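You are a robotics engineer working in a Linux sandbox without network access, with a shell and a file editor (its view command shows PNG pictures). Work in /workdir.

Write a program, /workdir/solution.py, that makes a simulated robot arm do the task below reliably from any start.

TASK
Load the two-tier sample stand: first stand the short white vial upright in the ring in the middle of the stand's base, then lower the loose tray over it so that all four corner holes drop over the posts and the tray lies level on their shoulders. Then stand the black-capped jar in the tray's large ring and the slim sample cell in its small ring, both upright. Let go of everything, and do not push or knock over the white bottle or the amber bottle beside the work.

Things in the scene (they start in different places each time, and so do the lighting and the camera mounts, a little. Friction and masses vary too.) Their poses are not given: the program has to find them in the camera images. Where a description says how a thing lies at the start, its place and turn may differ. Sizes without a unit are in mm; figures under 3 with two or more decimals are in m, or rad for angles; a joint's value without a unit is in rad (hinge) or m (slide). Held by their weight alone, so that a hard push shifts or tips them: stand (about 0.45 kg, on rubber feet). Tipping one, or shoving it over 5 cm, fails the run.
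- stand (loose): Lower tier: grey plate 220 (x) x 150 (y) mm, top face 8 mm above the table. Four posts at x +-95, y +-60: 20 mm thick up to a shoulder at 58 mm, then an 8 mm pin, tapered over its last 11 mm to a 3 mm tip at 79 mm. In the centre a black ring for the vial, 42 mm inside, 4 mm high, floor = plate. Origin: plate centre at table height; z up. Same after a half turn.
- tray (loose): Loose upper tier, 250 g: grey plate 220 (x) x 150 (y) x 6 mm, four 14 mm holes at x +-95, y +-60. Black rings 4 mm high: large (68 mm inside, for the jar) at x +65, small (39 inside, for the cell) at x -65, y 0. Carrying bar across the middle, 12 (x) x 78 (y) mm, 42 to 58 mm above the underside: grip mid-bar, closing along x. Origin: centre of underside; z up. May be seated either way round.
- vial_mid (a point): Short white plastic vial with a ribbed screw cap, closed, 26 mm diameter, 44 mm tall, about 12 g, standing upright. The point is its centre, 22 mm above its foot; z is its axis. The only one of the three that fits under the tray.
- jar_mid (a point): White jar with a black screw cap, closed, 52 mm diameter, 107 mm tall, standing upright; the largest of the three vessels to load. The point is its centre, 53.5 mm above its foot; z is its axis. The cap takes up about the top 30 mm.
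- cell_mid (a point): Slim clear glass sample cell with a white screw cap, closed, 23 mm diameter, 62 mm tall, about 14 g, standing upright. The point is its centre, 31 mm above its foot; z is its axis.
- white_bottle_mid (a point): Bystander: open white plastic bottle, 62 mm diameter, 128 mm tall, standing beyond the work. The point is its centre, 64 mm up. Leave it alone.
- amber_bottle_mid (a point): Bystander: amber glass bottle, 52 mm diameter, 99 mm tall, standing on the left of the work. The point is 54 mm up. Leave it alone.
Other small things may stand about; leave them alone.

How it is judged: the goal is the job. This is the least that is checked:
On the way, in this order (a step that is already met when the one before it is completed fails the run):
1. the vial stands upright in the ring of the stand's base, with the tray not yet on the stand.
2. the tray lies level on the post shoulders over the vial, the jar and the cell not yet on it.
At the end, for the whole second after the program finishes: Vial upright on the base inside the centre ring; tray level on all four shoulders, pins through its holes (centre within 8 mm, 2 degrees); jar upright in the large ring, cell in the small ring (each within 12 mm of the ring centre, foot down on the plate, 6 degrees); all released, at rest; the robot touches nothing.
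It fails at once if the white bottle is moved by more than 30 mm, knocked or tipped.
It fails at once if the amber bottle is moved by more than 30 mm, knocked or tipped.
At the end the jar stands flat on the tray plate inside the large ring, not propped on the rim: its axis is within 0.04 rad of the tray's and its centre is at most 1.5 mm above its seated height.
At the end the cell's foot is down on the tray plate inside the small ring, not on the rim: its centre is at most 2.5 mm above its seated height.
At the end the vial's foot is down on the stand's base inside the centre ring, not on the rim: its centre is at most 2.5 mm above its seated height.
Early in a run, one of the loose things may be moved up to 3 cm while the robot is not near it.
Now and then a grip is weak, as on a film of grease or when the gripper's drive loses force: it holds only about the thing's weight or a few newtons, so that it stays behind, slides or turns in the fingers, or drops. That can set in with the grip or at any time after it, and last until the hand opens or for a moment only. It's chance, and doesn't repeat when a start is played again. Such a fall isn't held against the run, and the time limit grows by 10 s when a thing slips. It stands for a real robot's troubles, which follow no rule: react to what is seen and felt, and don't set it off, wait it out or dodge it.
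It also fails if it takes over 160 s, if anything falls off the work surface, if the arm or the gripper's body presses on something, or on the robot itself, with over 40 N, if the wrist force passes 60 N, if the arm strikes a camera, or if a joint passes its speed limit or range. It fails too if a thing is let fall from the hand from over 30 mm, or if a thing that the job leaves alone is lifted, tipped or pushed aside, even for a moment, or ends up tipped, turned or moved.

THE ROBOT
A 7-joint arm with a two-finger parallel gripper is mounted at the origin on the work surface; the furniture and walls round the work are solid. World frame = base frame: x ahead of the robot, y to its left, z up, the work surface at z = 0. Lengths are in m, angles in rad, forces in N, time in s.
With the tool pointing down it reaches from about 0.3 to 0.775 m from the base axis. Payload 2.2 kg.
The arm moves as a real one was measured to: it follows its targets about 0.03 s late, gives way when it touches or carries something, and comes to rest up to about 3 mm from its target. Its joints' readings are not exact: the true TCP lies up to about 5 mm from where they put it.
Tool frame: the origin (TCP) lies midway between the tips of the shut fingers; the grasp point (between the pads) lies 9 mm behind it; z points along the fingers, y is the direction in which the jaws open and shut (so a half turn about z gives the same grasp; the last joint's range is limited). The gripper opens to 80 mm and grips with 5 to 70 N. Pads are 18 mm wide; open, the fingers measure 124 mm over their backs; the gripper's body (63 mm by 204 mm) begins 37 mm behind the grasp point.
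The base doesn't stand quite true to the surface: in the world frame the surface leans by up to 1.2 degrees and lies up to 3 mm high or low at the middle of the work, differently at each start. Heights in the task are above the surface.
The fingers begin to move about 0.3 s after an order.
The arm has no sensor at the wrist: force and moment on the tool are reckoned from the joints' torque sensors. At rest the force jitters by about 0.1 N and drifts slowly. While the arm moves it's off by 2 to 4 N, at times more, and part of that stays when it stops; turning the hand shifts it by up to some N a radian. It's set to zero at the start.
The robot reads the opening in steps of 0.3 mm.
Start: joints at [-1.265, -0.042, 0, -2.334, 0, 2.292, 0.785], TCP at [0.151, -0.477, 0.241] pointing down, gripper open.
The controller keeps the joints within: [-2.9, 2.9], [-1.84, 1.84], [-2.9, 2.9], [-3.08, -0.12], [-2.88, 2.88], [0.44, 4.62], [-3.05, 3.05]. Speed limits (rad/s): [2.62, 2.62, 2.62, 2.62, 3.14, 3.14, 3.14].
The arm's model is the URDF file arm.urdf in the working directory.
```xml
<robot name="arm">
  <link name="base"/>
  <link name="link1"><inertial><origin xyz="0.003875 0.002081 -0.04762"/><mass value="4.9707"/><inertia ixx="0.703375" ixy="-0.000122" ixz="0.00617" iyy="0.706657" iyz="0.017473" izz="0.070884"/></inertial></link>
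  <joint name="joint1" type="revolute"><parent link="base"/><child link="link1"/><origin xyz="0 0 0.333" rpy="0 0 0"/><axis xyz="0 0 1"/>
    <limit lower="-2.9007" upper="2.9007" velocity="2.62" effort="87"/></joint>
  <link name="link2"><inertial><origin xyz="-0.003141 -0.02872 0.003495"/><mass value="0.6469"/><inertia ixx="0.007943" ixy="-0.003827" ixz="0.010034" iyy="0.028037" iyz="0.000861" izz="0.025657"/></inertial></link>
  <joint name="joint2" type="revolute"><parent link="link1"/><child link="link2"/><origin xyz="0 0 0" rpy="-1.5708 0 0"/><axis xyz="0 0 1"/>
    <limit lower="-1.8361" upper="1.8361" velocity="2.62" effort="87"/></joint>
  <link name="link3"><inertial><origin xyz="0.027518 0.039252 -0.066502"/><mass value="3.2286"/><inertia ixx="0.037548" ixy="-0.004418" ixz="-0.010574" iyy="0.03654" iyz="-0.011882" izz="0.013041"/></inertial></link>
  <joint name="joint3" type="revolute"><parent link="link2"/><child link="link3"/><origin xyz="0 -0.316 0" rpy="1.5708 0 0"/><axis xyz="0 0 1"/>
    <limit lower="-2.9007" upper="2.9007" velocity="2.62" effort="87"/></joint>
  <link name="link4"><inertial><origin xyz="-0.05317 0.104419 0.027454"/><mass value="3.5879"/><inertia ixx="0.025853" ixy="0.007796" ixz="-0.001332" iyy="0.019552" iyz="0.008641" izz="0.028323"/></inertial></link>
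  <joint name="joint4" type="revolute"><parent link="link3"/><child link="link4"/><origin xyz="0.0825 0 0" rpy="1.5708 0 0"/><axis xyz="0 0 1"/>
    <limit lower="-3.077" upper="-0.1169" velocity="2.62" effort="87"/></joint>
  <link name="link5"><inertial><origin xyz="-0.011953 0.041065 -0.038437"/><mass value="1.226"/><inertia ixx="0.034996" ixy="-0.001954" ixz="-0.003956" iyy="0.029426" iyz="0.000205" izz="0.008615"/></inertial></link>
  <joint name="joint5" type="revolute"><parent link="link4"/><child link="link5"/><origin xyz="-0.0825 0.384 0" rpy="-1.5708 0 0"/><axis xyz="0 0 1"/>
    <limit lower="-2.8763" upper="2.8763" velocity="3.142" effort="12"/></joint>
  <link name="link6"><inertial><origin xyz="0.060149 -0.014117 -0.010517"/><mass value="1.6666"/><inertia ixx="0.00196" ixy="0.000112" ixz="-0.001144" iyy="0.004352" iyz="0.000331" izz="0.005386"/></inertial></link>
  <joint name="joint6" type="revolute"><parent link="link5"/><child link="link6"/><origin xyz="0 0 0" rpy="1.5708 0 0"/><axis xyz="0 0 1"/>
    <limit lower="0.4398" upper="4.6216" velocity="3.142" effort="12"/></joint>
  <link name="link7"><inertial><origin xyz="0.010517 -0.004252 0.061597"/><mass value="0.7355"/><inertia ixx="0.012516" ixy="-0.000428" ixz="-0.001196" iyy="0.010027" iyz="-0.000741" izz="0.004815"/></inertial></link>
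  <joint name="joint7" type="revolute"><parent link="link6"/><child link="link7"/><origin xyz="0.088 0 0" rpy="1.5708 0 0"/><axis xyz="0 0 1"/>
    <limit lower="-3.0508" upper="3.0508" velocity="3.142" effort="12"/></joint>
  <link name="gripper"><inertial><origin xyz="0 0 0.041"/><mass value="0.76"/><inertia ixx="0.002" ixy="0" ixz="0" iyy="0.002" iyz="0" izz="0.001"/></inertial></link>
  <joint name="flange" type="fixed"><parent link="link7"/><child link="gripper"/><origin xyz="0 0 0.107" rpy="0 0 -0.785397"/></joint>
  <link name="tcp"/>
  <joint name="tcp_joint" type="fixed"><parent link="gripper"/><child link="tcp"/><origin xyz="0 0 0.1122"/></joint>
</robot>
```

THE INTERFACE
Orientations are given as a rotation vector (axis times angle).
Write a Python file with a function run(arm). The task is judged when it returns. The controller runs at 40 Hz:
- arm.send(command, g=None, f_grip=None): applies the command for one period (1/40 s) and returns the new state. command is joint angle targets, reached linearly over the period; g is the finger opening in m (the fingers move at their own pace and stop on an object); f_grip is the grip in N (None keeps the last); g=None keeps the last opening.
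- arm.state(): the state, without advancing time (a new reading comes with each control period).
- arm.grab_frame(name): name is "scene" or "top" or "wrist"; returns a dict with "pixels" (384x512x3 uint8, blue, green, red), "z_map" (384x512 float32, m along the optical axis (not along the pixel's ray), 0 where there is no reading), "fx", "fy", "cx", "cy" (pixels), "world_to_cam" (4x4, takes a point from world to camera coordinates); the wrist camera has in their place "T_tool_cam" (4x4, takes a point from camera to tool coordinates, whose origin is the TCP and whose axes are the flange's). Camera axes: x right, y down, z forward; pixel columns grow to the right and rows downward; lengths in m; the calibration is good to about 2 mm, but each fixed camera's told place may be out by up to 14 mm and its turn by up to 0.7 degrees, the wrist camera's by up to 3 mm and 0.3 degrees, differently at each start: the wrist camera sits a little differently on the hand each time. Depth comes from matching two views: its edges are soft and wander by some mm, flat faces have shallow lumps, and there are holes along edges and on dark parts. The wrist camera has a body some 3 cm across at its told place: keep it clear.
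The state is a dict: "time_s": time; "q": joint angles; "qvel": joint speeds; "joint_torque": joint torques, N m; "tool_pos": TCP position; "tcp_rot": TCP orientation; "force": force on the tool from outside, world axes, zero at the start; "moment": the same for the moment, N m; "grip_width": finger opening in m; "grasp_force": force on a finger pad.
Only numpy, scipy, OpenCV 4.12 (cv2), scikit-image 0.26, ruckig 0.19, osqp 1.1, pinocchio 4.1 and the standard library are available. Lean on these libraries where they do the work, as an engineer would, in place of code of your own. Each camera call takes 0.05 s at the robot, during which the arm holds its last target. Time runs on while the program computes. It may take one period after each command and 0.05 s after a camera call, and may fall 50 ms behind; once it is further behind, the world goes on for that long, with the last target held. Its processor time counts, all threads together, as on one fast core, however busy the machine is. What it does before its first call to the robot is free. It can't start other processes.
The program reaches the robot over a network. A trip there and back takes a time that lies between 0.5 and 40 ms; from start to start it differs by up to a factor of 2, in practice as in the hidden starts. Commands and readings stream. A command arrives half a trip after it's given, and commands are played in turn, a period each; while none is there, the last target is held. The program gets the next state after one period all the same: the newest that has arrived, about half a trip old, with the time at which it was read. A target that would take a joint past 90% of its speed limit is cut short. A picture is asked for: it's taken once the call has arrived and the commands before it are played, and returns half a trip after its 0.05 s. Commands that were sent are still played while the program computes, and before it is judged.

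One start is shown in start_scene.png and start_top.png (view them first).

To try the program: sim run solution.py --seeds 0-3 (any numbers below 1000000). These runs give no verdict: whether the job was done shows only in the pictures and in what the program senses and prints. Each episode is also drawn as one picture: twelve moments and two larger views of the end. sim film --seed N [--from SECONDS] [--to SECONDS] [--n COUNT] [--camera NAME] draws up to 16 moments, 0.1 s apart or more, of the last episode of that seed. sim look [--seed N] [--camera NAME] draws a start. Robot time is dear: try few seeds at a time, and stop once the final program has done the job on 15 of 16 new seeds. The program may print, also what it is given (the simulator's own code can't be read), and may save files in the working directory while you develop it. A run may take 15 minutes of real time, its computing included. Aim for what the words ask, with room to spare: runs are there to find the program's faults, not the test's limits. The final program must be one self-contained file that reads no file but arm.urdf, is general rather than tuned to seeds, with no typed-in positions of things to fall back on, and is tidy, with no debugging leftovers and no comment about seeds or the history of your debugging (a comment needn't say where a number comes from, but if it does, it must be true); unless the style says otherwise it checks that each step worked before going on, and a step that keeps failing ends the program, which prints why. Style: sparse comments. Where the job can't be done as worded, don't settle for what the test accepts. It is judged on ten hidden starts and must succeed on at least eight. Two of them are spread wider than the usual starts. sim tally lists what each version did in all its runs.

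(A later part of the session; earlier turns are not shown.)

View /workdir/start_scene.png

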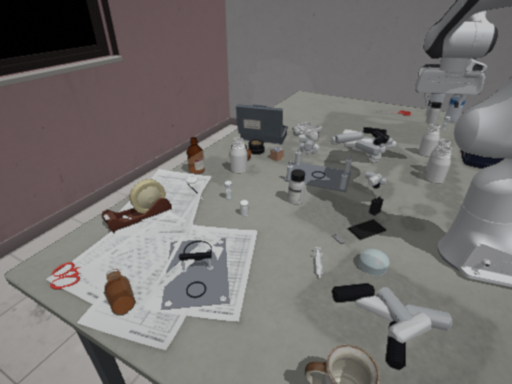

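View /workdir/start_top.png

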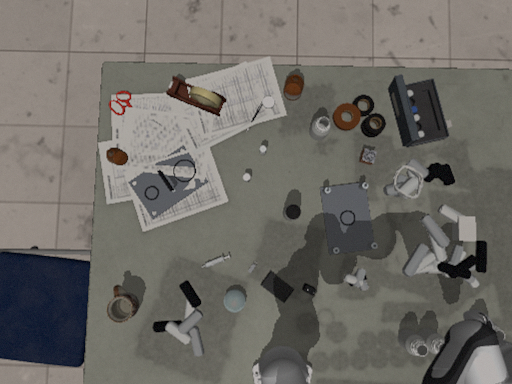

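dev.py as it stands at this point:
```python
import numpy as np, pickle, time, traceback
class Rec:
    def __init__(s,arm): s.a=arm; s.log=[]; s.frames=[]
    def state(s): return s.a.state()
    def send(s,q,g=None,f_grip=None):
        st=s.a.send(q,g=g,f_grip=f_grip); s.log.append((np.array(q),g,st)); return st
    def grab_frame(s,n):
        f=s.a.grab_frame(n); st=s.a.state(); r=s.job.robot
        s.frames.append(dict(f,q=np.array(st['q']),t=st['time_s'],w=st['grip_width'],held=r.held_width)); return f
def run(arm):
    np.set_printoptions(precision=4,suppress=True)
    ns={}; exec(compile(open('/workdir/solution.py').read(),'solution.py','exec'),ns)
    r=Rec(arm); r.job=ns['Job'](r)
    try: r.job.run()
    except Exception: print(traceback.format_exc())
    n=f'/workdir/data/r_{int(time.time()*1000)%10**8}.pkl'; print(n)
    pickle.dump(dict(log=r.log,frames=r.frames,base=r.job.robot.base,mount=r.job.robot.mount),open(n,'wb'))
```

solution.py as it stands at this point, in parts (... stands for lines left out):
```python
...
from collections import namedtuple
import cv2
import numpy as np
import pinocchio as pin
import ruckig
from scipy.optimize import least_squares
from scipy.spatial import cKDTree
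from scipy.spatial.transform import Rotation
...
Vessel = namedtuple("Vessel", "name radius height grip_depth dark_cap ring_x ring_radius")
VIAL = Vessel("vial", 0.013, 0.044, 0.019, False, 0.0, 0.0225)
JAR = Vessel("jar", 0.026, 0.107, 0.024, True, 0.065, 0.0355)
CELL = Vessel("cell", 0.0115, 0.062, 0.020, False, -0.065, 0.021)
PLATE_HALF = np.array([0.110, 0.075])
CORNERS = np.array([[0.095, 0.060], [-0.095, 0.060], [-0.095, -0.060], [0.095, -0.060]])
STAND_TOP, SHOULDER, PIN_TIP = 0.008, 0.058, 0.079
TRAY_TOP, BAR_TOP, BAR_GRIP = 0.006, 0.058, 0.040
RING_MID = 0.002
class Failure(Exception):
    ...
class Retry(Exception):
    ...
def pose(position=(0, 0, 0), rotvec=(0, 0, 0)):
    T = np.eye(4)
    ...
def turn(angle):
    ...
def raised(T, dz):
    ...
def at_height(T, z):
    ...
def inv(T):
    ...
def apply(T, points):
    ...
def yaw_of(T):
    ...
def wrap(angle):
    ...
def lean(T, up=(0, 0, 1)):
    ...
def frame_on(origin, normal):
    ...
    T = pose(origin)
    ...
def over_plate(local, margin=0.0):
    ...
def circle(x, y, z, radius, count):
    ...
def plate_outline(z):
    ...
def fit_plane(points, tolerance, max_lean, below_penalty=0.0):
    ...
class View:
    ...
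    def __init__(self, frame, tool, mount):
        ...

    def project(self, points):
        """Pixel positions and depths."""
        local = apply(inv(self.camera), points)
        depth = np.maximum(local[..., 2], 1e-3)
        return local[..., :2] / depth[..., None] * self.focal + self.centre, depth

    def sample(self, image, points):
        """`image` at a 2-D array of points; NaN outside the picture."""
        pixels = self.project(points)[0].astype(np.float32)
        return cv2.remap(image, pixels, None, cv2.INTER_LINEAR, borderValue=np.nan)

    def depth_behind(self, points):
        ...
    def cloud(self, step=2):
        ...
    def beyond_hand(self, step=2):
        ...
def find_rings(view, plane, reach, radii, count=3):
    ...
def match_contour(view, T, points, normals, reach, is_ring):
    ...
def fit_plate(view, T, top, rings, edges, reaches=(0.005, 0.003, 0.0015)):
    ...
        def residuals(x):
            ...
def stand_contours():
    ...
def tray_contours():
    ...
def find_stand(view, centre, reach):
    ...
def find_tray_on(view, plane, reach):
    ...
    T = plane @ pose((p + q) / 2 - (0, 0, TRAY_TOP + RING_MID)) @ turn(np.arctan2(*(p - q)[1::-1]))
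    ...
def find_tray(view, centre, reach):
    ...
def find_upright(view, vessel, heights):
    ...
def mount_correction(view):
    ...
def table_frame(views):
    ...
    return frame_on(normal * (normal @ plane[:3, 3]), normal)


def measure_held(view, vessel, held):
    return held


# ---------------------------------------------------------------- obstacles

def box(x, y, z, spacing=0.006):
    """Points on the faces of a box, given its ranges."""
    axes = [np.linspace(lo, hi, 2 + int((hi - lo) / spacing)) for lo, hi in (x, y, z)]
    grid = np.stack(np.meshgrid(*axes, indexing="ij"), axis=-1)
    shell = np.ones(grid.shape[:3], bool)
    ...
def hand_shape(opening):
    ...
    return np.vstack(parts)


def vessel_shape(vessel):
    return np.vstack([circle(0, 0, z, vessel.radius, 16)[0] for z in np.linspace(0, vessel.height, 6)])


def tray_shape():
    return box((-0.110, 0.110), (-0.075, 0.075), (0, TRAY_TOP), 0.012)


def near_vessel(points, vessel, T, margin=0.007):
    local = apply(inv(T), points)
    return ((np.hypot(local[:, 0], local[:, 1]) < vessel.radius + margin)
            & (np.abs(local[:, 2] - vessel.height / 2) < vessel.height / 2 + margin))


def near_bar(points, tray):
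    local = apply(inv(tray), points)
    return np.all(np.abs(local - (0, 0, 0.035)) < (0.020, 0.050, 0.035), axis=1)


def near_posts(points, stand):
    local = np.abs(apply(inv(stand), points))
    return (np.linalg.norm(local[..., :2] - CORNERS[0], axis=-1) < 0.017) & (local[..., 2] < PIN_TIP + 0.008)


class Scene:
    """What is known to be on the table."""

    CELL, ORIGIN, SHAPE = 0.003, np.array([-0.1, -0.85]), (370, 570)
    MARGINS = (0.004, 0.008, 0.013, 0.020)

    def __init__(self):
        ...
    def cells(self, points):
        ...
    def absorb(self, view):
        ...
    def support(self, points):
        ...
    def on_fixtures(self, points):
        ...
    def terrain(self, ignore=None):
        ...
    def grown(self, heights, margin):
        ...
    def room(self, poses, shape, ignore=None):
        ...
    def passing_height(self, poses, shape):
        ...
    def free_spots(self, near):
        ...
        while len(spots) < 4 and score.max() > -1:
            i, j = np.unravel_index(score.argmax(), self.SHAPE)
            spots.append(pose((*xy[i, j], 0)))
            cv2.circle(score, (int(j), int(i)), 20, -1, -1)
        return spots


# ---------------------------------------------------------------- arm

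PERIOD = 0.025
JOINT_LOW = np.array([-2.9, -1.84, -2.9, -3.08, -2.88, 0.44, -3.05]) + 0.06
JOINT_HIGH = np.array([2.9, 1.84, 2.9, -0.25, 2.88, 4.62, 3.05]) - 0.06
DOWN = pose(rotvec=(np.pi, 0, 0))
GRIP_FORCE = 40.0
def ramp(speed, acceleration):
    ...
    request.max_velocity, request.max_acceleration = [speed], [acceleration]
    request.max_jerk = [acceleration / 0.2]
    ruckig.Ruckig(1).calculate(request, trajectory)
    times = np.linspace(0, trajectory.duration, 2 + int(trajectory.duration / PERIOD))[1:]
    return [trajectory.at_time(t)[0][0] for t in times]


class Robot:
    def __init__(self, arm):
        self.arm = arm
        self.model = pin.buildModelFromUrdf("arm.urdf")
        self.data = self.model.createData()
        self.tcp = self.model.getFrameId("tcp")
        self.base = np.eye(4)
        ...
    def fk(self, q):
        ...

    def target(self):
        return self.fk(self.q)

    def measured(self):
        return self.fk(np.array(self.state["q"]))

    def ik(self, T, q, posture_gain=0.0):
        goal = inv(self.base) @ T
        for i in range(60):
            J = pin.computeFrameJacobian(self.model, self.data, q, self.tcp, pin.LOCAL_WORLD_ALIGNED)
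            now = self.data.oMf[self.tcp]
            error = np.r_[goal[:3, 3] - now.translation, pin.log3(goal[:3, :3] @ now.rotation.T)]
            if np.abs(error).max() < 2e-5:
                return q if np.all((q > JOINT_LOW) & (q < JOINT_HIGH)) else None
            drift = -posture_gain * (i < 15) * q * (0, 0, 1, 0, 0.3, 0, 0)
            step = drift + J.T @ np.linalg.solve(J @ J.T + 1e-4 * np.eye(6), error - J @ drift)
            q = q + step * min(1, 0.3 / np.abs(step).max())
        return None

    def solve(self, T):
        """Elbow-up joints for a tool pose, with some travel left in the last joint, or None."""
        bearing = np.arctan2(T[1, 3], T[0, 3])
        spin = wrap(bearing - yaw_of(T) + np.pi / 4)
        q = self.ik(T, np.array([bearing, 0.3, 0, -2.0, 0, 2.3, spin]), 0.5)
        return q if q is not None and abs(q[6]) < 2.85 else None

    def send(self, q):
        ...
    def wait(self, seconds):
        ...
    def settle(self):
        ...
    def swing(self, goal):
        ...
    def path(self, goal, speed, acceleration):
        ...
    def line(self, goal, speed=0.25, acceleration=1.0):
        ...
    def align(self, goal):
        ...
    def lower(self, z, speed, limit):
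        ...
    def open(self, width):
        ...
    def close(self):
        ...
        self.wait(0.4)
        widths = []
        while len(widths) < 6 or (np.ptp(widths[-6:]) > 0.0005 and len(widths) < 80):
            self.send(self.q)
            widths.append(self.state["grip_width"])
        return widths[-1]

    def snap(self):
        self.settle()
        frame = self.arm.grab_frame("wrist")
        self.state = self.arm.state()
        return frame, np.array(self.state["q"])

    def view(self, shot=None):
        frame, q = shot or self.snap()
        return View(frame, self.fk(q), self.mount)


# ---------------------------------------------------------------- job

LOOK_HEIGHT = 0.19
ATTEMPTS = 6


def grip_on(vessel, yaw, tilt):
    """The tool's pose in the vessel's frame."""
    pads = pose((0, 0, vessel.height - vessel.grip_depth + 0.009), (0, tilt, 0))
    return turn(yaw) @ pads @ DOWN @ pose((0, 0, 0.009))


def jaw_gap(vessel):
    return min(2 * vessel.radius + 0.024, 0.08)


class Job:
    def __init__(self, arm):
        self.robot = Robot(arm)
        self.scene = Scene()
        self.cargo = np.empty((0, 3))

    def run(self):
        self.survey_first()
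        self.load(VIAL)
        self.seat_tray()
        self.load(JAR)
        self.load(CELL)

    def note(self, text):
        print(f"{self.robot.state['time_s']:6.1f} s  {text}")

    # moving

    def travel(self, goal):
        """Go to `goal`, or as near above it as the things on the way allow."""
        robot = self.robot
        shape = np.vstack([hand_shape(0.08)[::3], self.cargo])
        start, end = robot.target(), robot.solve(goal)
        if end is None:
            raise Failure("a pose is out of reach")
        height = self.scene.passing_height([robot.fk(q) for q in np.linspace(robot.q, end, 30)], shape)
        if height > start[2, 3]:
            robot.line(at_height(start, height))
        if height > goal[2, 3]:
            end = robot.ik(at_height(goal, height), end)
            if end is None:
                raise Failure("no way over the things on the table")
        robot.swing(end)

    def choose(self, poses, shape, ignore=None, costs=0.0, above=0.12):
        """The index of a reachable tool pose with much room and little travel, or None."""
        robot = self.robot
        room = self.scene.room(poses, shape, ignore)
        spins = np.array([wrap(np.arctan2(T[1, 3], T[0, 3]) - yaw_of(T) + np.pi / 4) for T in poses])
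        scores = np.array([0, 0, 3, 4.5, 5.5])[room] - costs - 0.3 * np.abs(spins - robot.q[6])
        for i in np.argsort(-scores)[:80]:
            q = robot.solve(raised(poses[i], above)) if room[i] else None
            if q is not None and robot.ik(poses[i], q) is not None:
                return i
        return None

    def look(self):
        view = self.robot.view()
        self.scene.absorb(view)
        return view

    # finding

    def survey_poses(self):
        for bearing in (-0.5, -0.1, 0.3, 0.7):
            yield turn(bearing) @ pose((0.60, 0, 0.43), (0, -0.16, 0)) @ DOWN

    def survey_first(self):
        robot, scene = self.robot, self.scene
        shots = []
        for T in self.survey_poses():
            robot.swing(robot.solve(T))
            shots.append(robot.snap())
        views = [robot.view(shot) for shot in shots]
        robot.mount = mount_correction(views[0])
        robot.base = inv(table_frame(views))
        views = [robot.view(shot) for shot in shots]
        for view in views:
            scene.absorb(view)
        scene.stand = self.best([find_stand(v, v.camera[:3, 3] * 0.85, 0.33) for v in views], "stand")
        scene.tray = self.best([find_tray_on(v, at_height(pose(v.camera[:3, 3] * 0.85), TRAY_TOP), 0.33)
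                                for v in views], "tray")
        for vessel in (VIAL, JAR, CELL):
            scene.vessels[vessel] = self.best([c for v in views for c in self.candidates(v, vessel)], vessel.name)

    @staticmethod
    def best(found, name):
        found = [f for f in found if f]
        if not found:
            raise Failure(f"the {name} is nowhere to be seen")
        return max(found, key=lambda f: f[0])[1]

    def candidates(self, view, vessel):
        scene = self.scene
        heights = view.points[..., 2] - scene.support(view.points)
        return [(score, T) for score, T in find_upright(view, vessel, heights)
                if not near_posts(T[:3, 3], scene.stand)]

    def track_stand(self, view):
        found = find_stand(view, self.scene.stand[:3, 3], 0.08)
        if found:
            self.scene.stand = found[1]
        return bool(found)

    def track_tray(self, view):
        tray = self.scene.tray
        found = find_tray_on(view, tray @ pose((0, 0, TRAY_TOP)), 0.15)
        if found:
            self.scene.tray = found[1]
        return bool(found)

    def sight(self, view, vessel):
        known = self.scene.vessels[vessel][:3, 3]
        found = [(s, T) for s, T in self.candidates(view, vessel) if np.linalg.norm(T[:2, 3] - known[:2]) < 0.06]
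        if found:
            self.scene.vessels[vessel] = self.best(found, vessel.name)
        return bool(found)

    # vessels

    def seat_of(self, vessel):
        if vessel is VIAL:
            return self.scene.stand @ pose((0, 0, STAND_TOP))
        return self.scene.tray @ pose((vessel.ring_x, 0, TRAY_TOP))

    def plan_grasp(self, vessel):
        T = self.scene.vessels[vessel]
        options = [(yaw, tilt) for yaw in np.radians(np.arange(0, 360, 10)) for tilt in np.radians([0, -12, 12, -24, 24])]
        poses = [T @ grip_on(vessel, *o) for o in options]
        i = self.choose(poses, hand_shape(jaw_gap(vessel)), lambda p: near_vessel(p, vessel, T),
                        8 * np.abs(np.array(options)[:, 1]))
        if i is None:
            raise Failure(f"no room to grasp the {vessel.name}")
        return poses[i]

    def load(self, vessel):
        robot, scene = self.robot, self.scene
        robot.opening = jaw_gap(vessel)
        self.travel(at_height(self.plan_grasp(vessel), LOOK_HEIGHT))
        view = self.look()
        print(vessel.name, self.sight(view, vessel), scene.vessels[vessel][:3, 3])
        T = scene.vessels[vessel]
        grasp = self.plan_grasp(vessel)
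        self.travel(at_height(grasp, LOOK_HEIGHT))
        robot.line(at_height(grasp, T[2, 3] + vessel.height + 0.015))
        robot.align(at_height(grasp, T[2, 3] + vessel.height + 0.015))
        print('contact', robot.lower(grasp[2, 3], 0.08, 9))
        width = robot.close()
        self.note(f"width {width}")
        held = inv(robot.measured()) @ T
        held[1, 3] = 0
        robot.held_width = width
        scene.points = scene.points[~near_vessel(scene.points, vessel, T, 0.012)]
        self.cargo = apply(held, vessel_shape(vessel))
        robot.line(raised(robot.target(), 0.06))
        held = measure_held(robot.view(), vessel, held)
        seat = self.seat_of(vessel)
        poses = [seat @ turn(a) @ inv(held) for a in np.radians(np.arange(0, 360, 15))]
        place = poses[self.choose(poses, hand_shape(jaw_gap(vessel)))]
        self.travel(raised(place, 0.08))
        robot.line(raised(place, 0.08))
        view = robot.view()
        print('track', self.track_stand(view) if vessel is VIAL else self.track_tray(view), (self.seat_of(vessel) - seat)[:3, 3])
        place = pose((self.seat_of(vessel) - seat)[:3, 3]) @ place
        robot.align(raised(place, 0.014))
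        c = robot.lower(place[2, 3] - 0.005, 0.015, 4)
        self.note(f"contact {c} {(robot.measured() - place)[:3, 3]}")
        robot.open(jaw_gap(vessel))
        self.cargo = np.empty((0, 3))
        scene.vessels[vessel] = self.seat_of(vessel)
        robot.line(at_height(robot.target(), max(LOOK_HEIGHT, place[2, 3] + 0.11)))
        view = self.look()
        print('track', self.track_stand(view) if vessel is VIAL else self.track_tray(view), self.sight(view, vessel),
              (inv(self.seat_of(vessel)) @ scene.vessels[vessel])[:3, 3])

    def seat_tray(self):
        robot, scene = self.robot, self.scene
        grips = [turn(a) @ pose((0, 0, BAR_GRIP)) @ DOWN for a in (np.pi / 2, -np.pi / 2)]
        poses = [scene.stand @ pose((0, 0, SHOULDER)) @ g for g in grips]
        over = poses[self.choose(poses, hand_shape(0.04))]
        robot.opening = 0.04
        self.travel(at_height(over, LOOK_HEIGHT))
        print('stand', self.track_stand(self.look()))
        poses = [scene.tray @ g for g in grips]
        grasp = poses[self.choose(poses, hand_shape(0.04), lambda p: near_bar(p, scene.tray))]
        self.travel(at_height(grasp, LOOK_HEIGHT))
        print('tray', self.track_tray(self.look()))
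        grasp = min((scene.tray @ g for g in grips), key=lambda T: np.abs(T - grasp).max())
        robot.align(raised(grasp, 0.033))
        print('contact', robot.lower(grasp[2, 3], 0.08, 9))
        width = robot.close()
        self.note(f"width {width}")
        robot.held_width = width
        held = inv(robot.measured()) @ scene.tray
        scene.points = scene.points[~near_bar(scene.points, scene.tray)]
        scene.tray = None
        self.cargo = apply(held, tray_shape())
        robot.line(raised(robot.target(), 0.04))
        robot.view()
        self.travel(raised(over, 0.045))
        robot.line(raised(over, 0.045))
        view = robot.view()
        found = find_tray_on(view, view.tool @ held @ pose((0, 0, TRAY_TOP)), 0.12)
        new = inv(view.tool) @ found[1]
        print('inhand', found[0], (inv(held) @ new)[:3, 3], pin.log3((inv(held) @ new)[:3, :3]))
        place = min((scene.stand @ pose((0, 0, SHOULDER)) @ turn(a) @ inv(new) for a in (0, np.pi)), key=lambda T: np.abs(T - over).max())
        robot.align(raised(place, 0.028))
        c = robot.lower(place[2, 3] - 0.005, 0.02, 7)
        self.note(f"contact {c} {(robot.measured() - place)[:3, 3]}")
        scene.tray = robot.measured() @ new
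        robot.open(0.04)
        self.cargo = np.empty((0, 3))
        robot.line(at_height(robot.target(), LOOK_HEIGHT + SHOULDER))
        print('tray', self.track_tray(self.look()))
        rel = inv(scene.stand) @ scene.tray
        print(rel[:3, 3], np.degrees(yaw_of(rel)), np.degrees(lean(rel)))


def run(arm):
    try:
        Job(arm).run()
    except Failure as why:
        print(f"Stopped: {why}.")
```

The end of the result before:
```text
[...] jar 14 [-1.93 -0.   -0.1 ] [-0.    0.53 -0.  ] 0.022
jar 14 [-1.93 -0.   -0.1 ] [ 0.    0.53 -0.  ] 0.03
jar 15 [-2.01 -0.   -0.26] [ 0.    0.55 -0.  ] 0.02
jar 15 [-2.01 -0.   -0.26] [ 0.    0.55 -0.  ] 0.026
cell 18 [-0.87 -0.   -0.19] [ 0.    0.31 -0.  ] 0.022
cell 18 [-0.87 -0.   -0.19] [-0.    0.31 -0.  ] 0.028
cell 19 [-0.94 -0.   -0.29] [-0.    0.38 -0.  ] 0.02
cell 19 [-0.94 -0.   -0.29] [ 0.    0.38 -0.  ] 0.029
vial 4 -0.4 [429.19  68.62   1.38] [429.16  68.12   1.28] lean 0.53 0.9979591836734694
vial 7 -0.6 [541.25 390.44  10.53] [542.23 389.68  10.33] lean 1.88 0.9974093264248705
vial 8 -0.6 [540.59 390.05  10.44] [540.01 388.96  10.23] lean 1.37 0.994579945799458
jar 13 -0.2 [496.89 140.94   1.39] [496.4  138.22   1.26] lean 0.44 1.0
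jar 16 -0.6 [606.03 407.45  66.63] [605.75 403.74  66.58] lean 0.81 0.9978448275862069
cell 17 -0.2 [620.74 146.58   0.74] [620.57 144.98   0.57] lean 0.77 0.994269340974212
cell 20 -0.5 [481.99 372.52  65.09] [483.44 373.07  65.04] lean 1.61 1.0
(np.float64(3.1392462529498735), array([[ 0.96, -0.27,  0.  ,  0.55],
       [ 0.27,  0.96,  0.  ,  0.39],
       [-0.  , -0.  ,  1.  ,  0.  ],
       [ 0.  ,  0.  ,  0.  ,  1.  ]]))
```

```bash
cd /workdir; python3 - <<'E'
s=open('p_b.py').read()
s=s[s.index('# ---------------------------------------------------------------- obstacles'):]
s='\n\n'+s
a=s.index('def near_vessel('); b=s.index('def near_bar(')
s=s[:a]+s[b:]
a=s.index('class Scene:'); b=s.index('# ---------------------------------------------------------------- arm')
s=s[:a]+'''GRID_CELL, GRID_ORIGIN, GRID_SHAPE = 0.003, np.array([-0.1, -0.85]), (370, 570)


def cells(points):
    index = ((points[..., :2] - GRID_ORIGIN) / GRID_CELL).astype(int)
    return np.clip(index[..., 0], 0, GRID_SHAPE[0] - 1), np.clip(index[..., 1], 0, GRID_SHAPE[1] - 1)


def height_map(points):
    heights = np.zeros(GRID_SHAPE, np.float32)
    np.maximum.at(heights, cells(points), points[:, 2].astype(np.float32))
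    return heights


def grown(heights, margin):
    size = 2 * round(margin / GRID_CELL) + 1
    return cv2.dilate(heights, cv2.getStructuringElement(cv2.MORPH_ELLIPSE, (size, size)))


class Terrain:
    """Height maps of the obstacles, to be kept clear of, and of the plates, which may be neared."""

    MARGINS = (0.004, 0.008, 0.013, 0.020)

    def __init__(self, obstacles, plates):
        self.obstacles, self.plates = height_map(obstacles), height_map(plates)
        self.heights = np.maximum(self.obstacles, self.plates)

    def room(self, points):
        """For each set of points, how many of the margins it keeps."""
        where, z = cells(points), points[..., 2]
        room = 0
        for margin in self.MARGINS:
            heights = grown(self.obstacles, margin)[where]
            room = room + np.all((heights == 0) | (z > heights + margin), axis=-1)
        return room * np.all(z > self.plates[where] + 0.001, axis=-1)


class Scene:
    """What is known to be on the table."""

    def __init__(self):
        self.points = np.empty((0, 3))
        self.bare = np.zeros(GRID_SHAPE, np.uint8)
        self.clutter = np.zeros(GRID_SHAPE, np.float32)
        self.stand = None
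        self.tray = None
        self.vessels = {}

    def absorb(self, view):
        """Drop the points that the view sees through and add its own."""
        new = view.beyond_hand()
        self.bare[cells(new[np.abs(new[:, 2]) < 0.013])] = 1
        old = self.points[~(view.depth_behind(self.points) > 0.008)]
        points = np.vstack([new[new[:, 2] > 0.013], old])
        voxels = np.floor(points / GRID_CELL).astype(np.int64) @ (1 << 24, 1 << 12, 1)
        self.points = points[np.unique(voxels, return_index=True)[1]]

    def forget(self, mask):
        self.points = self.points[~mask]

    def mark_clutter(self):
        """Remember what is not part of the job, so that a fallen thing stands out from it."""
        other = ~self.on_fixtures(self.points)
        for vessel, T in self.vessels.items():
            other &= vessel_gap(self.points, vessel, T) > 0.035
        self.clutter = grown(height_map(self.points[other]), 0.006)

    def is_new(self, points):
        return points[..., 2] > self.clutter[cells(points)] + 0.006

    def support(self, points):
        """The height of the table or plate at each point's place."""
        height = np.zeros(points.shape[:-1])
        for T, top in ((self.stand, STAND_TOP), (self.tray, TRAY_TOP)):
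            if T is not None:
                local = apply(inv(T), points)
                rise = (top - local[..., 2]) / T[2, 2]
                on_plate = over_plate(local + rise[..., None] * T[2, :3], 0.003) & (rise < 0.008)
                height = np.where(on_plate, np.maximum(height, points[..., 2] + rise), height)
        return height

    def on_fixtures(self, points):
        mask = np.zeros(points.shape[:-1], bool)
        if self.stand is not None:
            mask |= on_stand(points, self.stand)
        if self.tray is not None:
            mask |= on_tray(points, self.tray)
        return mask

    def terrain(self, ignore=lambda points: np.zeros(len(points), bool)):
        posts = [circle(*c, z, r, 16)[0] for c in CORNERS for z, r in ((SHOULDER, 0.010), (PIN_TIP, 0.004))]
        obstacles = [self.points[~self.on_fixtures(self.points)], apply(self.stand, np.vstack(posts))]
        plates = [apply(self.stand, plate_face(STAND_TOP, 0.002))]
        if self.tray is not None:
            obstacles.append(apply(self.tray, box((-0.006, 0.006), (-0.039, 0.039), (BAR_TOP, BAR_TOP), 0.002)))
            plates.append(apply(self.tray, plate_face(TRAY_TOP, 0.002)))
        obstacles = np.vstack(obstacles)
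        return Terrain(obstacles[~ignore(obstacles)], np.vstack(plates))

    def free_spots(self, near, least_gap):
        """Bare places in easy reach, the roomy and close ones first."""
        seen = cv2.morphologyEx(self.bare, cv2.MORPH_CLOSE, np.ones((5, 5), np.uint8))
        gap = cv2.distanceTransform(seen & (self.terrain().heights == 0), cv2.DIST_L2, 3) * GRID_CELL
        xy = np.dstack(np.indices(GRID_SHAPE)) * GRID_CELL + GRID_ORIGIN
        score = (np.minimum(gap, least_gap + 0.04) - 0.1 * np.linalg.norm(xy - near[:2], axis=-1)
                 - np.maximum(np.abs(np.linalg.norm(xy, axis=-1) - 0.52) - 0.08, 0))
        score[gap < least_gap] = -1
        spots = []
        while len(spots) < 4 and score.max() > -1:
            i, j = np.unravel_index(score.argmax(), GRID_SHAPE)
            spots.append(pose((*xy[i, j], 0)))
            cv2.circle(score, (int(j), int(i)), 20, -1, -1)
        return spots


'''+s[b:]
a=s.index('def tray_shape('); b=s.index('GRID_CELL, GRID_ORIGIN')
s=s[:a]+'''def plate_face(z, spacing):
    x, y = np.meshgrid(*(np.linspace(-half, half, 2 + int(2 * half / spacing)) for half in PLATE_HALF))
    return np.c_[x.ravel(), y.ravel(), np.full(x.size, z)]


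def on_stand(points, stand):
    local = np.abs(apply(inv(stand), points))
    on_post = (np.linalg.norm(local[..., :2] - CORNERS[0], axis=-1) < 0.016) & (local[..., 2] < PIN_TIP + 0.008)
    return on_post | (over_plate(local, 0.008) & (local[..., 2] < STAND_TOP + 0.008))


def on_tray(points, tray):
    local = apply(inv(tray), points)
    on_bar = np.all(np.abs(local - (0, 0, 0.035)) < (0.014, 0.048, 0.032), axis=-1)
    return on_bar | (over_plate(local, 0.008) & (np.abs(local[..., 2]) < TRAY_TOP + 0.008))


'''+s[b:]
s=s.replace('''    def ik(self, T, q, posture_gain=0.0):''','''    def wrist_shape(self, q):
        """Points on the underside of the wrist and forearm."""
        pin.forwardKinematics(self.model, self.data, q)
        elbow, wrist, last = (apply(self.base, self.data.oMi[i].translation) for i in (4, 6, 7))
        bowl = np.vstack([circle(0, 0, -0.075 * np.cos(a), 0.075 * np.sin(a), 12)[0] for a in (0.3, 0.7, 1.1, 1.5)])
        return np.vstack([centre + bowl for centre in (last, wrist, 0.75 * wrist + 0.25 * elbow)])

    def ik(self, T, q, posture_gain=0.0):''')
s=s.replace('''        bearing = np.arctan2(T[1, 3], T[0, 3])
        spin = wrap(bearing - yaw_of(T) + np.pi / 4)
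        q = self.ik(T, np.array([bearing, 0.3, 0, -2.0, 0, 2.3, spin]), 0.5)''','''        q = self.ik(T, np.array([np.arctan2(T[1, 3], T[0, 3]), 0.3, 0, -2.0, 0, 2.3, spin_for(T)]), 0.5)''')
s=s.replace('''class Robot:''','''def spin_for(T):
    """The last joint's angle for a tool that points roughly down."""
    return wrap(np.arctan2(T[1, 3], T[0, 3]) - yaw_of(T) + np.pi / 4)


class Robot:''')
s=s[:s.index('# ---------------------------------------------------------------- job')]
s+='''# ---------------------------------------------------------------- job

LOOK_HEIGHT, SEARCH_HEIGHT = 0.19, 0.36
ATTEMPTS = 5
BAR_GAP = 0.04
BAR_GRIPS = [turn(a) @ pose((0, 0, BAR_GRIP)) @ DOWN for a in (np.pi / 2, -np.pi / 2)]
YAWS = np.radians(np.arange(0, 360, 10))
RIGHTING_TILT = np.radians(42)


def grip_on(vessel, yaw, tilt):
    """The tool's pose in the vessel's frame."""
    pads = pose((0, 0, vessel.height - vessel.grip_depth + 0.009), (0, tilt, 0))
    return turn(yaw) @ pads @ DOWN @ pose((0, 0, 0.009))


def fallen_grasps(vessel, T, tilts):
    """(tool pose, tilt) for grasps from above, lifted enough for the fingertips to clear the ground."""
    grasps = [(T @ grip_on(vessel, yaw, sign * tilt), tilt) for yaw in (0, np.pi) for sign in (1, -1) for tilt in tilts]
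    return [(raised(G, max(0, 0.016 - vessel.radius)), tilt) for G, tilt in grasps if lean(G, (0, 0, -1)) < 0.9]


def is_fallen(T):
    return lean(T) > 0.7


def jaw_gap(vessel):
    return min(2 * vessel.radius + 0.024, 0.08)


def nearest(poses, T):
    return min(poses, key=lambda other: np.abs(other - T).sum())


def shifted(before, after):
    """Whether a thing has slid or turned in the fingers, from two of its poses in the tool frame."""
    change = after @ inv(before)
    return np.linalg.norm(change[:3, 3]) > 0.004 or np.linalg.norm(pin.log3(change[:3, :3])) > 0.1


class Job:
    def __init__(self, arm):
        self.robot = Robot(arm)
        self.scene = Scene()
        self.cargo = np.empty((0, 3))
        self.tray_home = None

    def run(self):
        self.find_everything()
        self.attempt(self.load, VIAL)
        self.attempt(self.seat_tray)
        self.attempt(self.load, JAR)
        self.attempt(self.load, CELL)
        self.attempt(self.final_check)
        self.note("the stand is loaded")

    def note(self, text):
        print(f"{self.robot.state['time_s']:5.1f} s: {text}")

    def attempt(self, step, *args):
        for _ in range(ATTEMPTS):
            try:
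                return step(*args)
            except Retry as trouble:
                why = trouble
                self.note(why)
        raise Failure(f"{why}, after {ATTEMPTS} attempts")

    # Moving about

    def travel(self, goal):
        """Go to `goal`, or as near above it as the things on the way allow."""
        robot = self.robot
        shape = np.vstack([hand_shape(0.08)[::3], self.cargo])
        heights = grown(self.scene.terrain().heights, 0.03)
        first, start, end = robot.target(), robot.q, robot.solve(goal)
        height = 0.0
        for _ in range(5):
            if start is None or end is None:
                raise Failure("the way is out of the arm's reach")
            needed = []
            for q in np.linspace(start, end, 25):
                T = robot.fk(q)
                points = np.vstack([apply(T, shape), robot.wrist_shape(q)])
                lack = np.max(heights[cells(points)] + 0.012 - points[:, 2])
                if lack > 0:
                    needed.append(max(T[2, 3], height) + lack + 0.005)
            if not needed:
                break
            height = max(needed)
            start = robot.ik(at_height(first, max(height, first[2, 3])), start)
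            end = robot.ik(at_height(goal, max(height, goal[2, 3])), end)
        if height > first[2, 3]:
            robot.line(at_height(first, height))
        robot.swing(end)

    def go_to(self, goal):
        self.travel(goal)
        self.robot.line(goal)

    def choose(self, poses, shape, terrain, costs=0.0):
        """The reachable tool pose with the most room and the least turning, or None."""
        if not poses:
            return None
        robot = self.robot
        room = terrain.room(np.array([apply(T, shape) for T in poses]))
        turning = np.abs(np.array([spin_for(T) for T in poses]) - robot.q[6])
        scores = np.array([-np.inf, 0, 3, 4.5, 5.5])[room] - costs - 0.3 * turning
        for i in np.argsort(-scores)[:np.count_nonzero(room)]:
            high = robot.solve(raised(poses[i], 0.14))
            low = None if high is None else robot.ik(poses[i], high)
            if low is not None and terrain.room(robot.wrist_shape(low)):
                return poses[i]
        return None

    def hover(self, position, height):
        """Hold the hand over a place, pointing down, and look."""
        robot = self.robot
        reach = np.linalg.norm(position[:2])
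        over = pose((*position[:2] * np.clip(reach, 0.35, 0.72) / reach, height))
        poses = [over @ turn(yaw_of(robot.target()) + yaw) @ DOWN for yaw in YAWS]
        poses.sort(key=lambda T: abs(spin_for(T) - robot.q[6]))
        self.go_to(next((T for T in poses if robot.solve(T) is not None), poses[0]))
        return self.look()

    def look(self):
        view = self.robot.view()
        self.scene.absorb(view)
        return view

    def sweep(self):
        """Pictures of all the table that lies in reach ahead."""
        for bearing in (-0.5, -0.1, 0.3, 0.7):
            self.robot.swing(self.robot.solve(turn(bearing) @ pose((0.60, 0, 0.43), (0, -0.16, 0)) @ DOWN))
            yield self.robot.snap()

    def search(self, position):
        """Views from high above a place and then of the whole table."""
        yield self.hover(position, SEARCH_HEIGHT)
        for shot in self.sweep():
            view = self.robot.view(shot)
            self.scene.absorb(view)
            yield view

    # Finding things

    def find_everything(self):
        robot, scene = self.robot, self.scene
        shots = list(self.sweep())
        views = [robot.view(shot) for shot in shots]
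        robot.mount = mount_correction(views[0])
        robot.base = inv(table_frame(views))
        views = [robot.view(shot) for shot in shots]
        for view in views:
            scene.absorb(view)

        def best(found, name):
            if top_scorer(found) is None:
                raise Failure(f"the {name} is nowhere to be seen")
            return top_scorer(found)[1]

        scene.stand = best([find_stand(v, v.aim(0), 0.33) for v in views], "stand")
        scene.tray = best([find_tray_on(v, pose(v.aim(TRAY_TOP)), 0.33) for v in views], "tray")
        for vessel in (VIAL, JAR, CELL):
            scene.vessels[vessel] = best([c for v in views for c in find_upright(v, vessel, self.heights_in(v))],
                                         vessel.name)
        scene.mark_clutter()

    def heights_in(self, view):
        """Heights above the table or plate, zero on the hand, the fixtures and the clutter."""
        scene, points = self.scene, view.points
        loose = (view.depth > 0.135) & scene.is_new(points) & ~scene.on_fixtures(points)
        return (points[..., 2] - scene.support(points)) * loose

    def track_stand(self, view, need_posts=True):
        stand = self.scene.stand
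        found = find_stand(view, stand[:3, 3], 0.09)
        if not found and not need_posts:
            found = find_stand(view, stand[:3, 3], 0.09, yaw_of(stand))
        if found:
            self.scene.stand = found[1]
        return bool(found)

    def track_tray(self, view):
        found = find_tray_on(view, self.scene.tray @ pose((0, 0, TRAY_TOP)), 0.16)
        if found:
            self.scene.tray = found[1]
        return bool(found)

    def track_seat(self, view, vessel):
        return self.track_stand(view, need_posts=False) if vessel is VIAL else self.track_tray(view)

    def sight(self, view, vessel, reach):
        """Update the vessel's pose if the view shows it within `reach` of where it was."""
        scene = self.scene
        heights = self.heights_in(view)
        known = middle_of(vessel, scene.vessels[vessel])[:2]
        for finder in (find_upright, find_fallen):
            found = top_scorer([(score, T) for score, T in finder(view, vessel, heights)
                                if np.linalg.norm(middle_of(vessel, T)[:2] - known) < reach])
            if found:
                break
        else:
            return False
        T = found[1]
        if not is_fallen(T):
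            points = view.points[view.solid & (heights > 0.012)]
            leaning = refine_vessel(points[vessel_gap(points, vessel, T) < 0.006], vessel, T)[0]
            # A foot on a ring's rim leans by the ring's height over the foot's width.
            T = leaning if lean(leaning) > 0.6 * RING_MID / vessel.radius else T
        scene.vessels[vessel] = T
        return True

    def locate(self, vessel):
        """Find the vessel and end up looking down on it."""
        scene = self.scene
        for _ in range(3):
            T = scene.vessels[vessel]
            grasp = None if is_fallen(T) else self.plan_grasp(vessel)
            height = max(LOOK_HEIGHT, T[2, 3] + vessel.height + 0.085)
            if grasp is None:
                view = self.hover(middle_of(vessel, T), height)
            else:
                self.go_to(at_height(grasp, height))
                view = self.look()
            if self.near_stand(T):
                self.track_seat(view, vessel)
            if self.sight(view, vessel, 0.05):
                return
            self.hunt(vessel)
        raise Failure(f"the {vessel.name} can't be made out from close by")

    def hunt(self, vessel):
        for view in self.search(middle_of(vessel, self.scene.vessels[vessel])):
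            self.track_seat(view, vessel)
            if self.sight(view, vessel, np.inf):
                return
        raise Failure(f"the {vessel.name} is nowhere to be seen")

    def locate_tray(self, position):
        scene = self.scene
        for view in self.search(position):
            points = view.beyond_hand(3)
            points = points[(points[:, 2] > 0.011) & scene.is_new(points) & ~on_stand(points, scene.stand)]
            found = top_scorer([find_tray_on(view, pose(view.aim(TRAY_TOP)), 0.3), find_tray_among(view, points)])
            if found:
                scene.tray = found[1]
                return
        raise Failure("the tray is nowhere to be seen")

    def near_stand(self, T, margin=0.04):
        return over_plate(apply(inv(self.scene.stand), T[:3, 3]), margin)

    # Taking and letting go

    def take(self, grasp, approach, name, width):
        """Come down on a thing, grip it and return the tool's pose."""
        robot = self.robot
        self.travel(raised(grasp, approach))
        robot.align(raised(grasp, approach))
        if robot.lower(grasp[2, 3], 0.08, 9) and robot.measured()[2, 3] > grasp[2, 3] + 0.005:
            robot.line(raised(grasp, approach))
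            raise Retry(f"the hand met something on its way to the {name}")
        gap = robot.opening
        if not 0.7 * width < robot.close() < width + 0.012 or not robot.grip_is_firm():
            robot.open(gap)
            robot.line(raised(grasp, approach))
            raise Retry(f"the fingers have no good hold on the {name}")
        robot.held_width = robot.state["grip_width"]
        return robot.measured()

    def let_go(self, gap):
        self.robot.open(gap)
        self.cargo = np.empty((0, 3))

    def touch_down(self, place, above, limit):
        """Lower the load until it rests; return how far above `place` that is."""
        robot = self.robot
        robot.align(raised(place, above))
        robot.lower(place[2, 3] - 0.007, 0.018, limit)
        return robot.measured()[2, 3] - place[2, 3]

    # The vessels

    def seat_of(self, vessel):
        if vessel is VIAL:
            return pose(apply(self.scene.stand, np.array([0, 0, STAND_TOP])))
        return pose(apply(self.scene.tray, np.array([vessel.ring_x, 0, TRAY_TOP])))

    def in_ring(self, vessel):
        T = self.scene.vessels[vessel]
        offset = (T - self.seat_of(vessel))[:3, 3]
        return lean(T) < 0.01 and np.linalg.norm(offset[:2]) < 0.0075 and abs(offset[2]) < 0.003

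    def plan_grasp(self, vessel):
        T = self.scene.vessels[vessel]
        if is_fallen(T):
            grasps = fallen_grasps(vessel, T, RIGHTING_TILT + np.radians(np.arange(0, 97, 12)))
            costs = [0 if tilt <= RIGHTING_TILT else 3.5 + abs(tilt - np.pi / 2) for _, tilt in grasps]
        else:
            grasps = [(T @ grip_on(vessel, yaw, tilt), tilt) for yaw in YAWS for tilt in (0, -0.2, 0.2, -0.4)]
            costs = [8 * abs(tilt) for _, tilt in grasps]
        terrain = self.scene.terrain(lambda points: vessel_gap(points, vessel, T) < 0.007)
        return self.choose([G for G, _ in grasps], hand_shape(jaw_gap(vessel)), terrain, np.array(costs))

    def check_held(self, vessel):
        """If the vessel has left the fingers, look for it and start the step again."""
        robot = self.robot
        if robot.lost_at is not None:
            self.scene.vessels[vessel] = at_height(pose(robot.lost_at[:3, 3]), 0)
            self.let_go(jaw_gap(vessel))
            self.note(f"the {vessel.name} slipped out of the fingers")
            self.hunt(vessel)
            raise Retry(f"found the {vessel.name} again, " + ("fallen" if is_fallen(self.scene.vessels[vessel]) else "upright"))

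    def see_held(self, vessel, held):
        view = self.robot.view()
        self.check_held(vessel)
        bottom = apply(view.tool @ held, vessel_shape(vessel))[:, 2].min()
        held = measure_held(view, vessel, held, bottom - 0.018)
        self.cargo = apply(held, vessel_shape(vessel))
        return view, held

    def pick(self, vessel):
        """Lift the vessel a little and return its pose in the tool frame."""
        robot, scene = self.robot, self.scene
        T, grasp = scene.vessels[vessel], self.plan_grasp(vessel)
        if grasp is None:
            raise Failure(f"there is no room to grasp the {vessel.name}")
        top = apply(T, vessel_shape(vessel))[:, 2].max()
        expected = inv(self.take(grasp, top - grasp[2, 3] + 0.02, vessel.name, 2 * vessel.cap_radius)) @ T
        expected[1, 3] = 0
        scene.forget(vessel_gap(scene.points, vessel, T) < 0.010)
        robot.line(raised(robot.target(), 0.03))
        held = self.see_held(vessel, expected)[1]
        if shifted(expected, held) or not robot.grip_is_firm():
            back = nearest([T @ turn(a) @ inv(held) for a in (0, np.pi)], grasp)
            self.set_down(vessel, back if lean(back, grasp[:3, 2]) < 0.3 else grasp, held)
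            raise Retry(f"the grip on the {vessel.name} was weak, so it was put back")
        return held

    def set_down(self, vessel, place, held):
        robot = self.robot
        self.touch_down(place, 0.014, 3.5)
        self.check_held(vessel)
        T = robot.measured() @ held
        self.scene.vessels[vessel] = T if is_fallen(T) else pose(T[:3, 3])
        self.let_go(jaw_gap(vessel))
        robot.line(raised(robot.target(), 0.05))

    def plan_place(self, vessel, held, seats):
        poses = [seat @ turn(yaw) @ inv(held) for seat in seats for yaw in YAWS]
        costs = np.repeat(0.3 * np.arange(len(seats)), len(YAWS))
        return self.choose(poses, hand_shape(jaw_gap(vessel)), self.scene.terrain(), costs)

    def put_aside(self, vessel, held):
        """Stand the vessel on a free spot or, if the grip doesn't allow that, lay it where one can."""
        spots = self.scene.free_spots(self.robot.target()[:3, 3], vessel.height / 2 + 0.025)
        place = self.plan_place(vessel, held, spots) if lean(held, (0, 0, -1)) < RIGHTING_TILT + 0.15 else None
        place = self.plan_lay_down(vessel, held, spots) if place is None else place
        if place is None:
            raise Failure(f"there is nowhere to put the {vessel.name} down")
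        self.go_to(raised(place, 0.04))
        now = self.see_held(vessel, held)[1]
        self.set_down(vessel, place @ held @ inv(now), now)

    def plan_lay_down(self, vessel, held, spots):
        terrain, shape = self.scene.terrain(), hand_shape(jaw_gap(vessel))
        for spot in spots:
            bearing = np.arctan2(spot[1, 3], spot[0, 3])
            for angle in bearing + np.radians([0, 45, -45, 90, -90, 135, -135]):
                T = lying(vessel, spot[:3, 3] + (0, 0, vessel.radius), turn(angle)[:3, 0])
                if self.choose([G for G, _ in fallen_grasps(vessel, T, [RIGHTING_TILT])], shape, terrain) is not None:
                    place = self.choose([T @ turn(a) @ inv(held) for a in (0, np.pi)], shape, terrain)
                    if place is not None:
                        return place
        return None

    def put_in_ring(self, vessel, held):
        place = self.plan_place(vessel, held, [self.seat_of(vessel)])
        if place is not None:
            seat = self.seat_of(vessel)
            self.go_to(raised(place, 0.085 if vessel is VIAL else 0.07))
            view, now = self.see_held(vessel, held)
            if self.track_seat(view, vessel):
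                place = self.seat_of(vessel) @ inv(seat) @ place @ held @ inv(now)
                place = self.choose([place], hand_shape(jaw_gap(vessel)), self.scene.terrain())
            else:
                place = None
            held = now
        if place is None:
            self.put_aside(vessel, held)
            raise Retry(f"the way to the {vessel.name}'s ring was not clear")
        self.robot.line(raised(place, self.robot.target()[2, 3] - place[2, 3]))
        self.set_down(vessel, place, held)

    def load(self, vessel):
        self.robot.opening = jaw_gap(vessel)
        self.locate(vessel)
        for _ in range(3):
            if is_fallen(self.scene.vessels[vessel]):
                self.note(f"standing the {vessel.name} up")
                self.put_aside(vessel, self.pick(vessel))
                self.locate(vessel)
        if not self.in_ring(vessel) and not is_fallen(self.scene.vessels[vessel]):
            self.put_in_ring(vessel, self.pick(vessel))
            self.locate(vessel)
        if not self.in_ring(vessel):
            raise Retry(f"the {vessel.name} is not standing in its ring")
        offset = 1000 * (self.scene.vessels[vessel] - self.seat_of(vessel))[:3, 3]
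        self.note(f"the {vessel.name} stands {np.hypot(*offset[:2]):.1f} mm from its ring's centre")

    # The tray

    def seats(self):
        return [self.scene.stand @ turn(a) @ pose((0, 0, SHOULDER)) for a in (0, np.pi)]

    def is_seated(self):
        tray = self.scene.tray
        error = inv(nearest(self.seats(), tray)) @ tray
        return np.linalg.norm(error[:2, 3]) < 0.009 and abs(error[2, 3]) < 0.003 and lean(error) < 0.025

    def check_tray_held(self):
        robot = self.robot
        if robot.lost_at is not None:
            position = robot.lost_at[:3, 3]
            self.let_go(BAR_GAP)
            self.note("the tray slipped out of the fingers")
            self.locate_tray(position)
            raise Retry("found the tray again")

    def see_held_tray(self, held):
        view = self.robot.view()
        self.check_tray_held()
        points = view.cloud(3)
        local = apply(inv(view.tool @ held), points)
        found = find_tray_among(view, points[over_plate(local) & (np.abs(local[:, 2]) < 0.02 + np.abs(local[:, 1]) / 2)])
        if found:
            held = inv(view.tool) @ found[1]
        self.cargo = apply(held, plate_face(0, 0.012))
        return held

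    def plan_tray_grasp(self):
        tray = self.scene.tray
        grasp = self.choose([tray @ grip for grip in BAR_GRIPS], hand_shape(BAR_GAP),
                            self.scene.terrain(lambda points: on_tray(points, tray)))
        if grasp is None:
            raise Failure("the tray's bar can't be reached")
        return grasp

    def pick_tray(self):
        """Lift the tray a little and return its pose in the tool frame."""
        robot, scene = self.robot, self.scene
        grasp = self.plan_tray_grasp()
        self.go_to(grasp @ pose((0, 0, BAR_GRIP - LOOK_HEIGHT)))
        if not self.track_tray(self.look()):
            self.locate_tray(scene.tray[:3, 3])
            raise Retry("the tray was not where it had been")
        tray, grasp = scene.tray, self.plan_tray_grasp()
        if not self.on_the_stand(tray) and lean(tray) < 0.02:
            self.tray_home = tray
        self.go_to(grasp @ pose((0, 0, -0.035)))
        expected = inv(self.take(grasp, 0.035 if lean(tray) < 0.1 else 0.0, "tray", 0.012)) @ tray
        scene.forget(on_tray(scene.points, tray))
        scene.tray = None
        robot.line(raised(robot.target(), 0.03), 0.15, 0.6)
        held = self.see_held_tray(expected)
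        if shifted(expected, held) or not robot.grip_is_firm():
            self.touch_down(grasp, 0.02, 6)
            self.release_tray(tray)
            raise Retry("the grip on the tray was weak, so it was put back")
        return held

    def release_tray(self, tray):
        self.check_tray_held()
        self.scene.tray = tray
        self.let_go(BAR_GAP)
        self.robot.line(raised(self.robot.target(), 0.05))

    def on_the_stand(self, tray):
        outline = apply(inv(self.scene.stand) @ tray, plate_outline(0)[0])
        return over_plate(outline, -0.003).any() or self.near_stand(tray, 0)

    def return_tray(self, held):
        """Put the tray where it last lay flat on the table."""
        poses = [self.tray_home @ turn(a) @ inv(held) for a in (0, np.pi)]
        place = self.choose(poses, np.vstack([hand_shape(BAR_GAP), self.cargo + (0, 0, -0.012)]), self.scene.terrain())
        if place is None:
            raise Failure("there is nowhere to put the tray down")
        self.go_to(raised(place, 0.03))
        self.check_tray_held()
        self.touch_down(place, 0.014, 6)
        self.release_tray(place @ held)

    def seat_tray(self):
        robot, scene = self.robot, self.scene
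        robot.opening = BAR_GAP
        if self.is_seated():
            return
        if self.on_the_stand(scene.tray):
            self.return_tray(self.pick_tray())

        # The stand is measured with the hand turned as it will be over it, so the camera's error cancels.
        over = self.choose([self.seats()[0] @ grip for grip in BAR_GRIPS], hand_shape(BAR_GAP), scene.terrain())
        if over is None:
            raise Failure("the stand can't be reached with the tray")
        self.go_to(at_height(over, LOOK_HEIGHT))
        view = self.look()
        if not self.track_stand(view):
            self.track_stand(self.hover(scene.stand[:3, 3], SEARCH_HEIGHT))
            raise Retry("the stand was not where it had been")
        if not (self.sight(view, VIAL, 0.05) and self.in_ring(VIAL)):
            self.attempt(self.load, VIAL)
            raise Retry("the vial had left its ring")

        held = self.pick_tray()
        self.go_to(raised(nearest([seat @ inv(held) for seat in self.seats()], over), 0.045))
        held = self.see_held_tray(held)
        place = nearest([seat @ inv(held) for seat in self.seats()], over)
        short = self.touch_down(place, 0.03, 5.5)
        if short > 0.005 and robot.lost_at is None:
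            robot.line(raised(place, 0.045))
            self.return_tray(self.see_held_tray(held))
            raise Retry("the tray caught on the pins")
        self.release_tray(place @ held)

        robot.line(at_height(robot.target(), LOOK_HEIGHT + SHOULDER))
        if not self.track_tray(self.look()):
            self.locate_tray(scene.stand[:3, 3])
        if not self.is_seated():
            raise Retry("the tray is not lying on the shoulders")
        self.note("the tray lies on the shoulders")

    def final_check(self):
        view = self.hover(self.scene.tray[:3, 3], SEARCH_HEIGHT)
        self.track_tray(view)
        for vessel in (JAR, CELL):
            if not (self.sight(view, vessel, 0.02) and self.in_ring(vessel)):
                self.attempt(self.load, vessel)
        if not self.is_seated():
            raise Retry("the tray no longer seems to lie on the shoulders")


def run(arm):
    try:
        Job(arm).run()
    except Failure as why:
        print(f"Stopped: {why}.")
'''
s=s.replace('''    def snap(self):''','''    def grip_is_firm(self):
        return self.state["grasp_force"] > 0.5 * GRIP_FORCE

    def snap(self):''')
open('p_b.py','w').write(s)
s=open('p_a.py').read()
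s=s.replace('''    def sample(self, image''','''    def aim(self, z):
        """Where the optical axis meets the height z."""
        return self.camera[:3, 3] + self.camera[:3, 2] * (z - self.camera[2, 3]) / self.camera[2, 2]

    def sample(self, image''')
open('p_a.py','w').write(s)
E
cat p_a.py p_b.py > solution.py; rm p_a.py p_b.py; sim run dev.py --seeds 2-5
```

```text
seed 2: ran (46.23 s, 1.64 s of it while the program computed)
  peaks (forces smoothed over 0.04 s; joint_speed as a share of its limit): {'wrist_N': 4.91, 'joint_speed': 0.64}
  printed:
     25.9 s: the way to the vial's ring was not clear
     44.8 s: the vial stands 1.0 mm from its ring's centre
    Traceback (most recent call last):
      File "/workdir/dev.py", line 14, in run
        try: r.job.run()
             ~~~~~~~~~^^
      File "solution.py", line 828, in run
        self.attempt(self.seat_tray)
        ~~~~~~~~~~~~^^^^^^^^^^^^^^^^
      File "solution.py", line 840, in attempt
        return step(*args)
      File "solution.py", line 1283, in seat_tray
        raise Failure("the stand can't be reached with the tray")
    Failure: the stand can't be reached with the tray
    
    /workdir/data/r_23054976.pkl
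seed 3: ran (64.76 s, 2.54 s of it while the program computed)
  peaks (forces smoothed over 0.04 s; joint_speed as a share of its limit): {'wrist_N': 4.82, 'joint_speed': 0.64}
  printed:
     18.8 s: the vial stands 1.5 mm from its ring's centre
     35.6 s: the tray lies on the shoulders
     48.0 s: the jar stands 1.7 mm from its ring's centre
     61.9 s: the cell stands 1.7 mm from its ring's centre
     63.2 s: the stand is loaded
    /workdir/data/r_23078734.pkl
seed 4: ran (65.58 s, 2.57 s of it while the program computed)
  peaks (forces smoothed over 0.04 s; joint_speed as a share of its limit): {'wrist_N': 4.89, 'joint_speed': 0.64}
  printed:
     21.5 s: the vial stands 0.4 mm from its ring's centre
     38.0 s: the tray lies on the shoulders
     50.5 s: the jar stands 1.8 mm from its ring's centre
     62.7 s: the cell stands 1.3 mm from its ring's centre
     64.0 s: the stand is loaded
    /workdir/data/r_23092010.pkl
seed 5: ran (22.18 s, 1.46 s of it while the program computed)
  peaks (forces smoothed over 0.04 s; joint_speed as a share of its limit): {'wrist_N': 3.87, 'joint_speed': 0.63}
  printed:
     19.2 s: the vial stands 0.6 mm from its ring's centre
    Traceback (most recent call last):
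      File "/workdir/dev.py", line 14, in run
        try: r.job.run()
             ~~~~~~~~~^^
      File "solution.py", line 828, in run
        self.attempt(self.seat_tray)
        ~~~~~~~~~~~~^^^^^^^^^^^^^^^^
      File "solution.py", line 840, in attempt
        return step(*args)
      File "solution.py", line 1293, in seat_tray
        held = self.pick_tray()
      File "solution.py", line 1231, in pick_tray
        grasp = self.plan_tray_grasp()
      File "solution.py", line 1225, in plan_tray_grasp
        raise Failure("the tray's bar can't be reached")
    Failure: the tray's bar can't be reached
    
    /workdir/data/r_23007650.pkl
seed 2 drawn, picture: /workdir/pics/film_11_2.png
seed 3 drawn, picture: /workdir/pics/film_11_3.png
seed 4 drawn, picture: /workdir/pics/film_11_4.png
seed 5 drawn, picture: /workdir/pics/film_11_5.png
4 run
```

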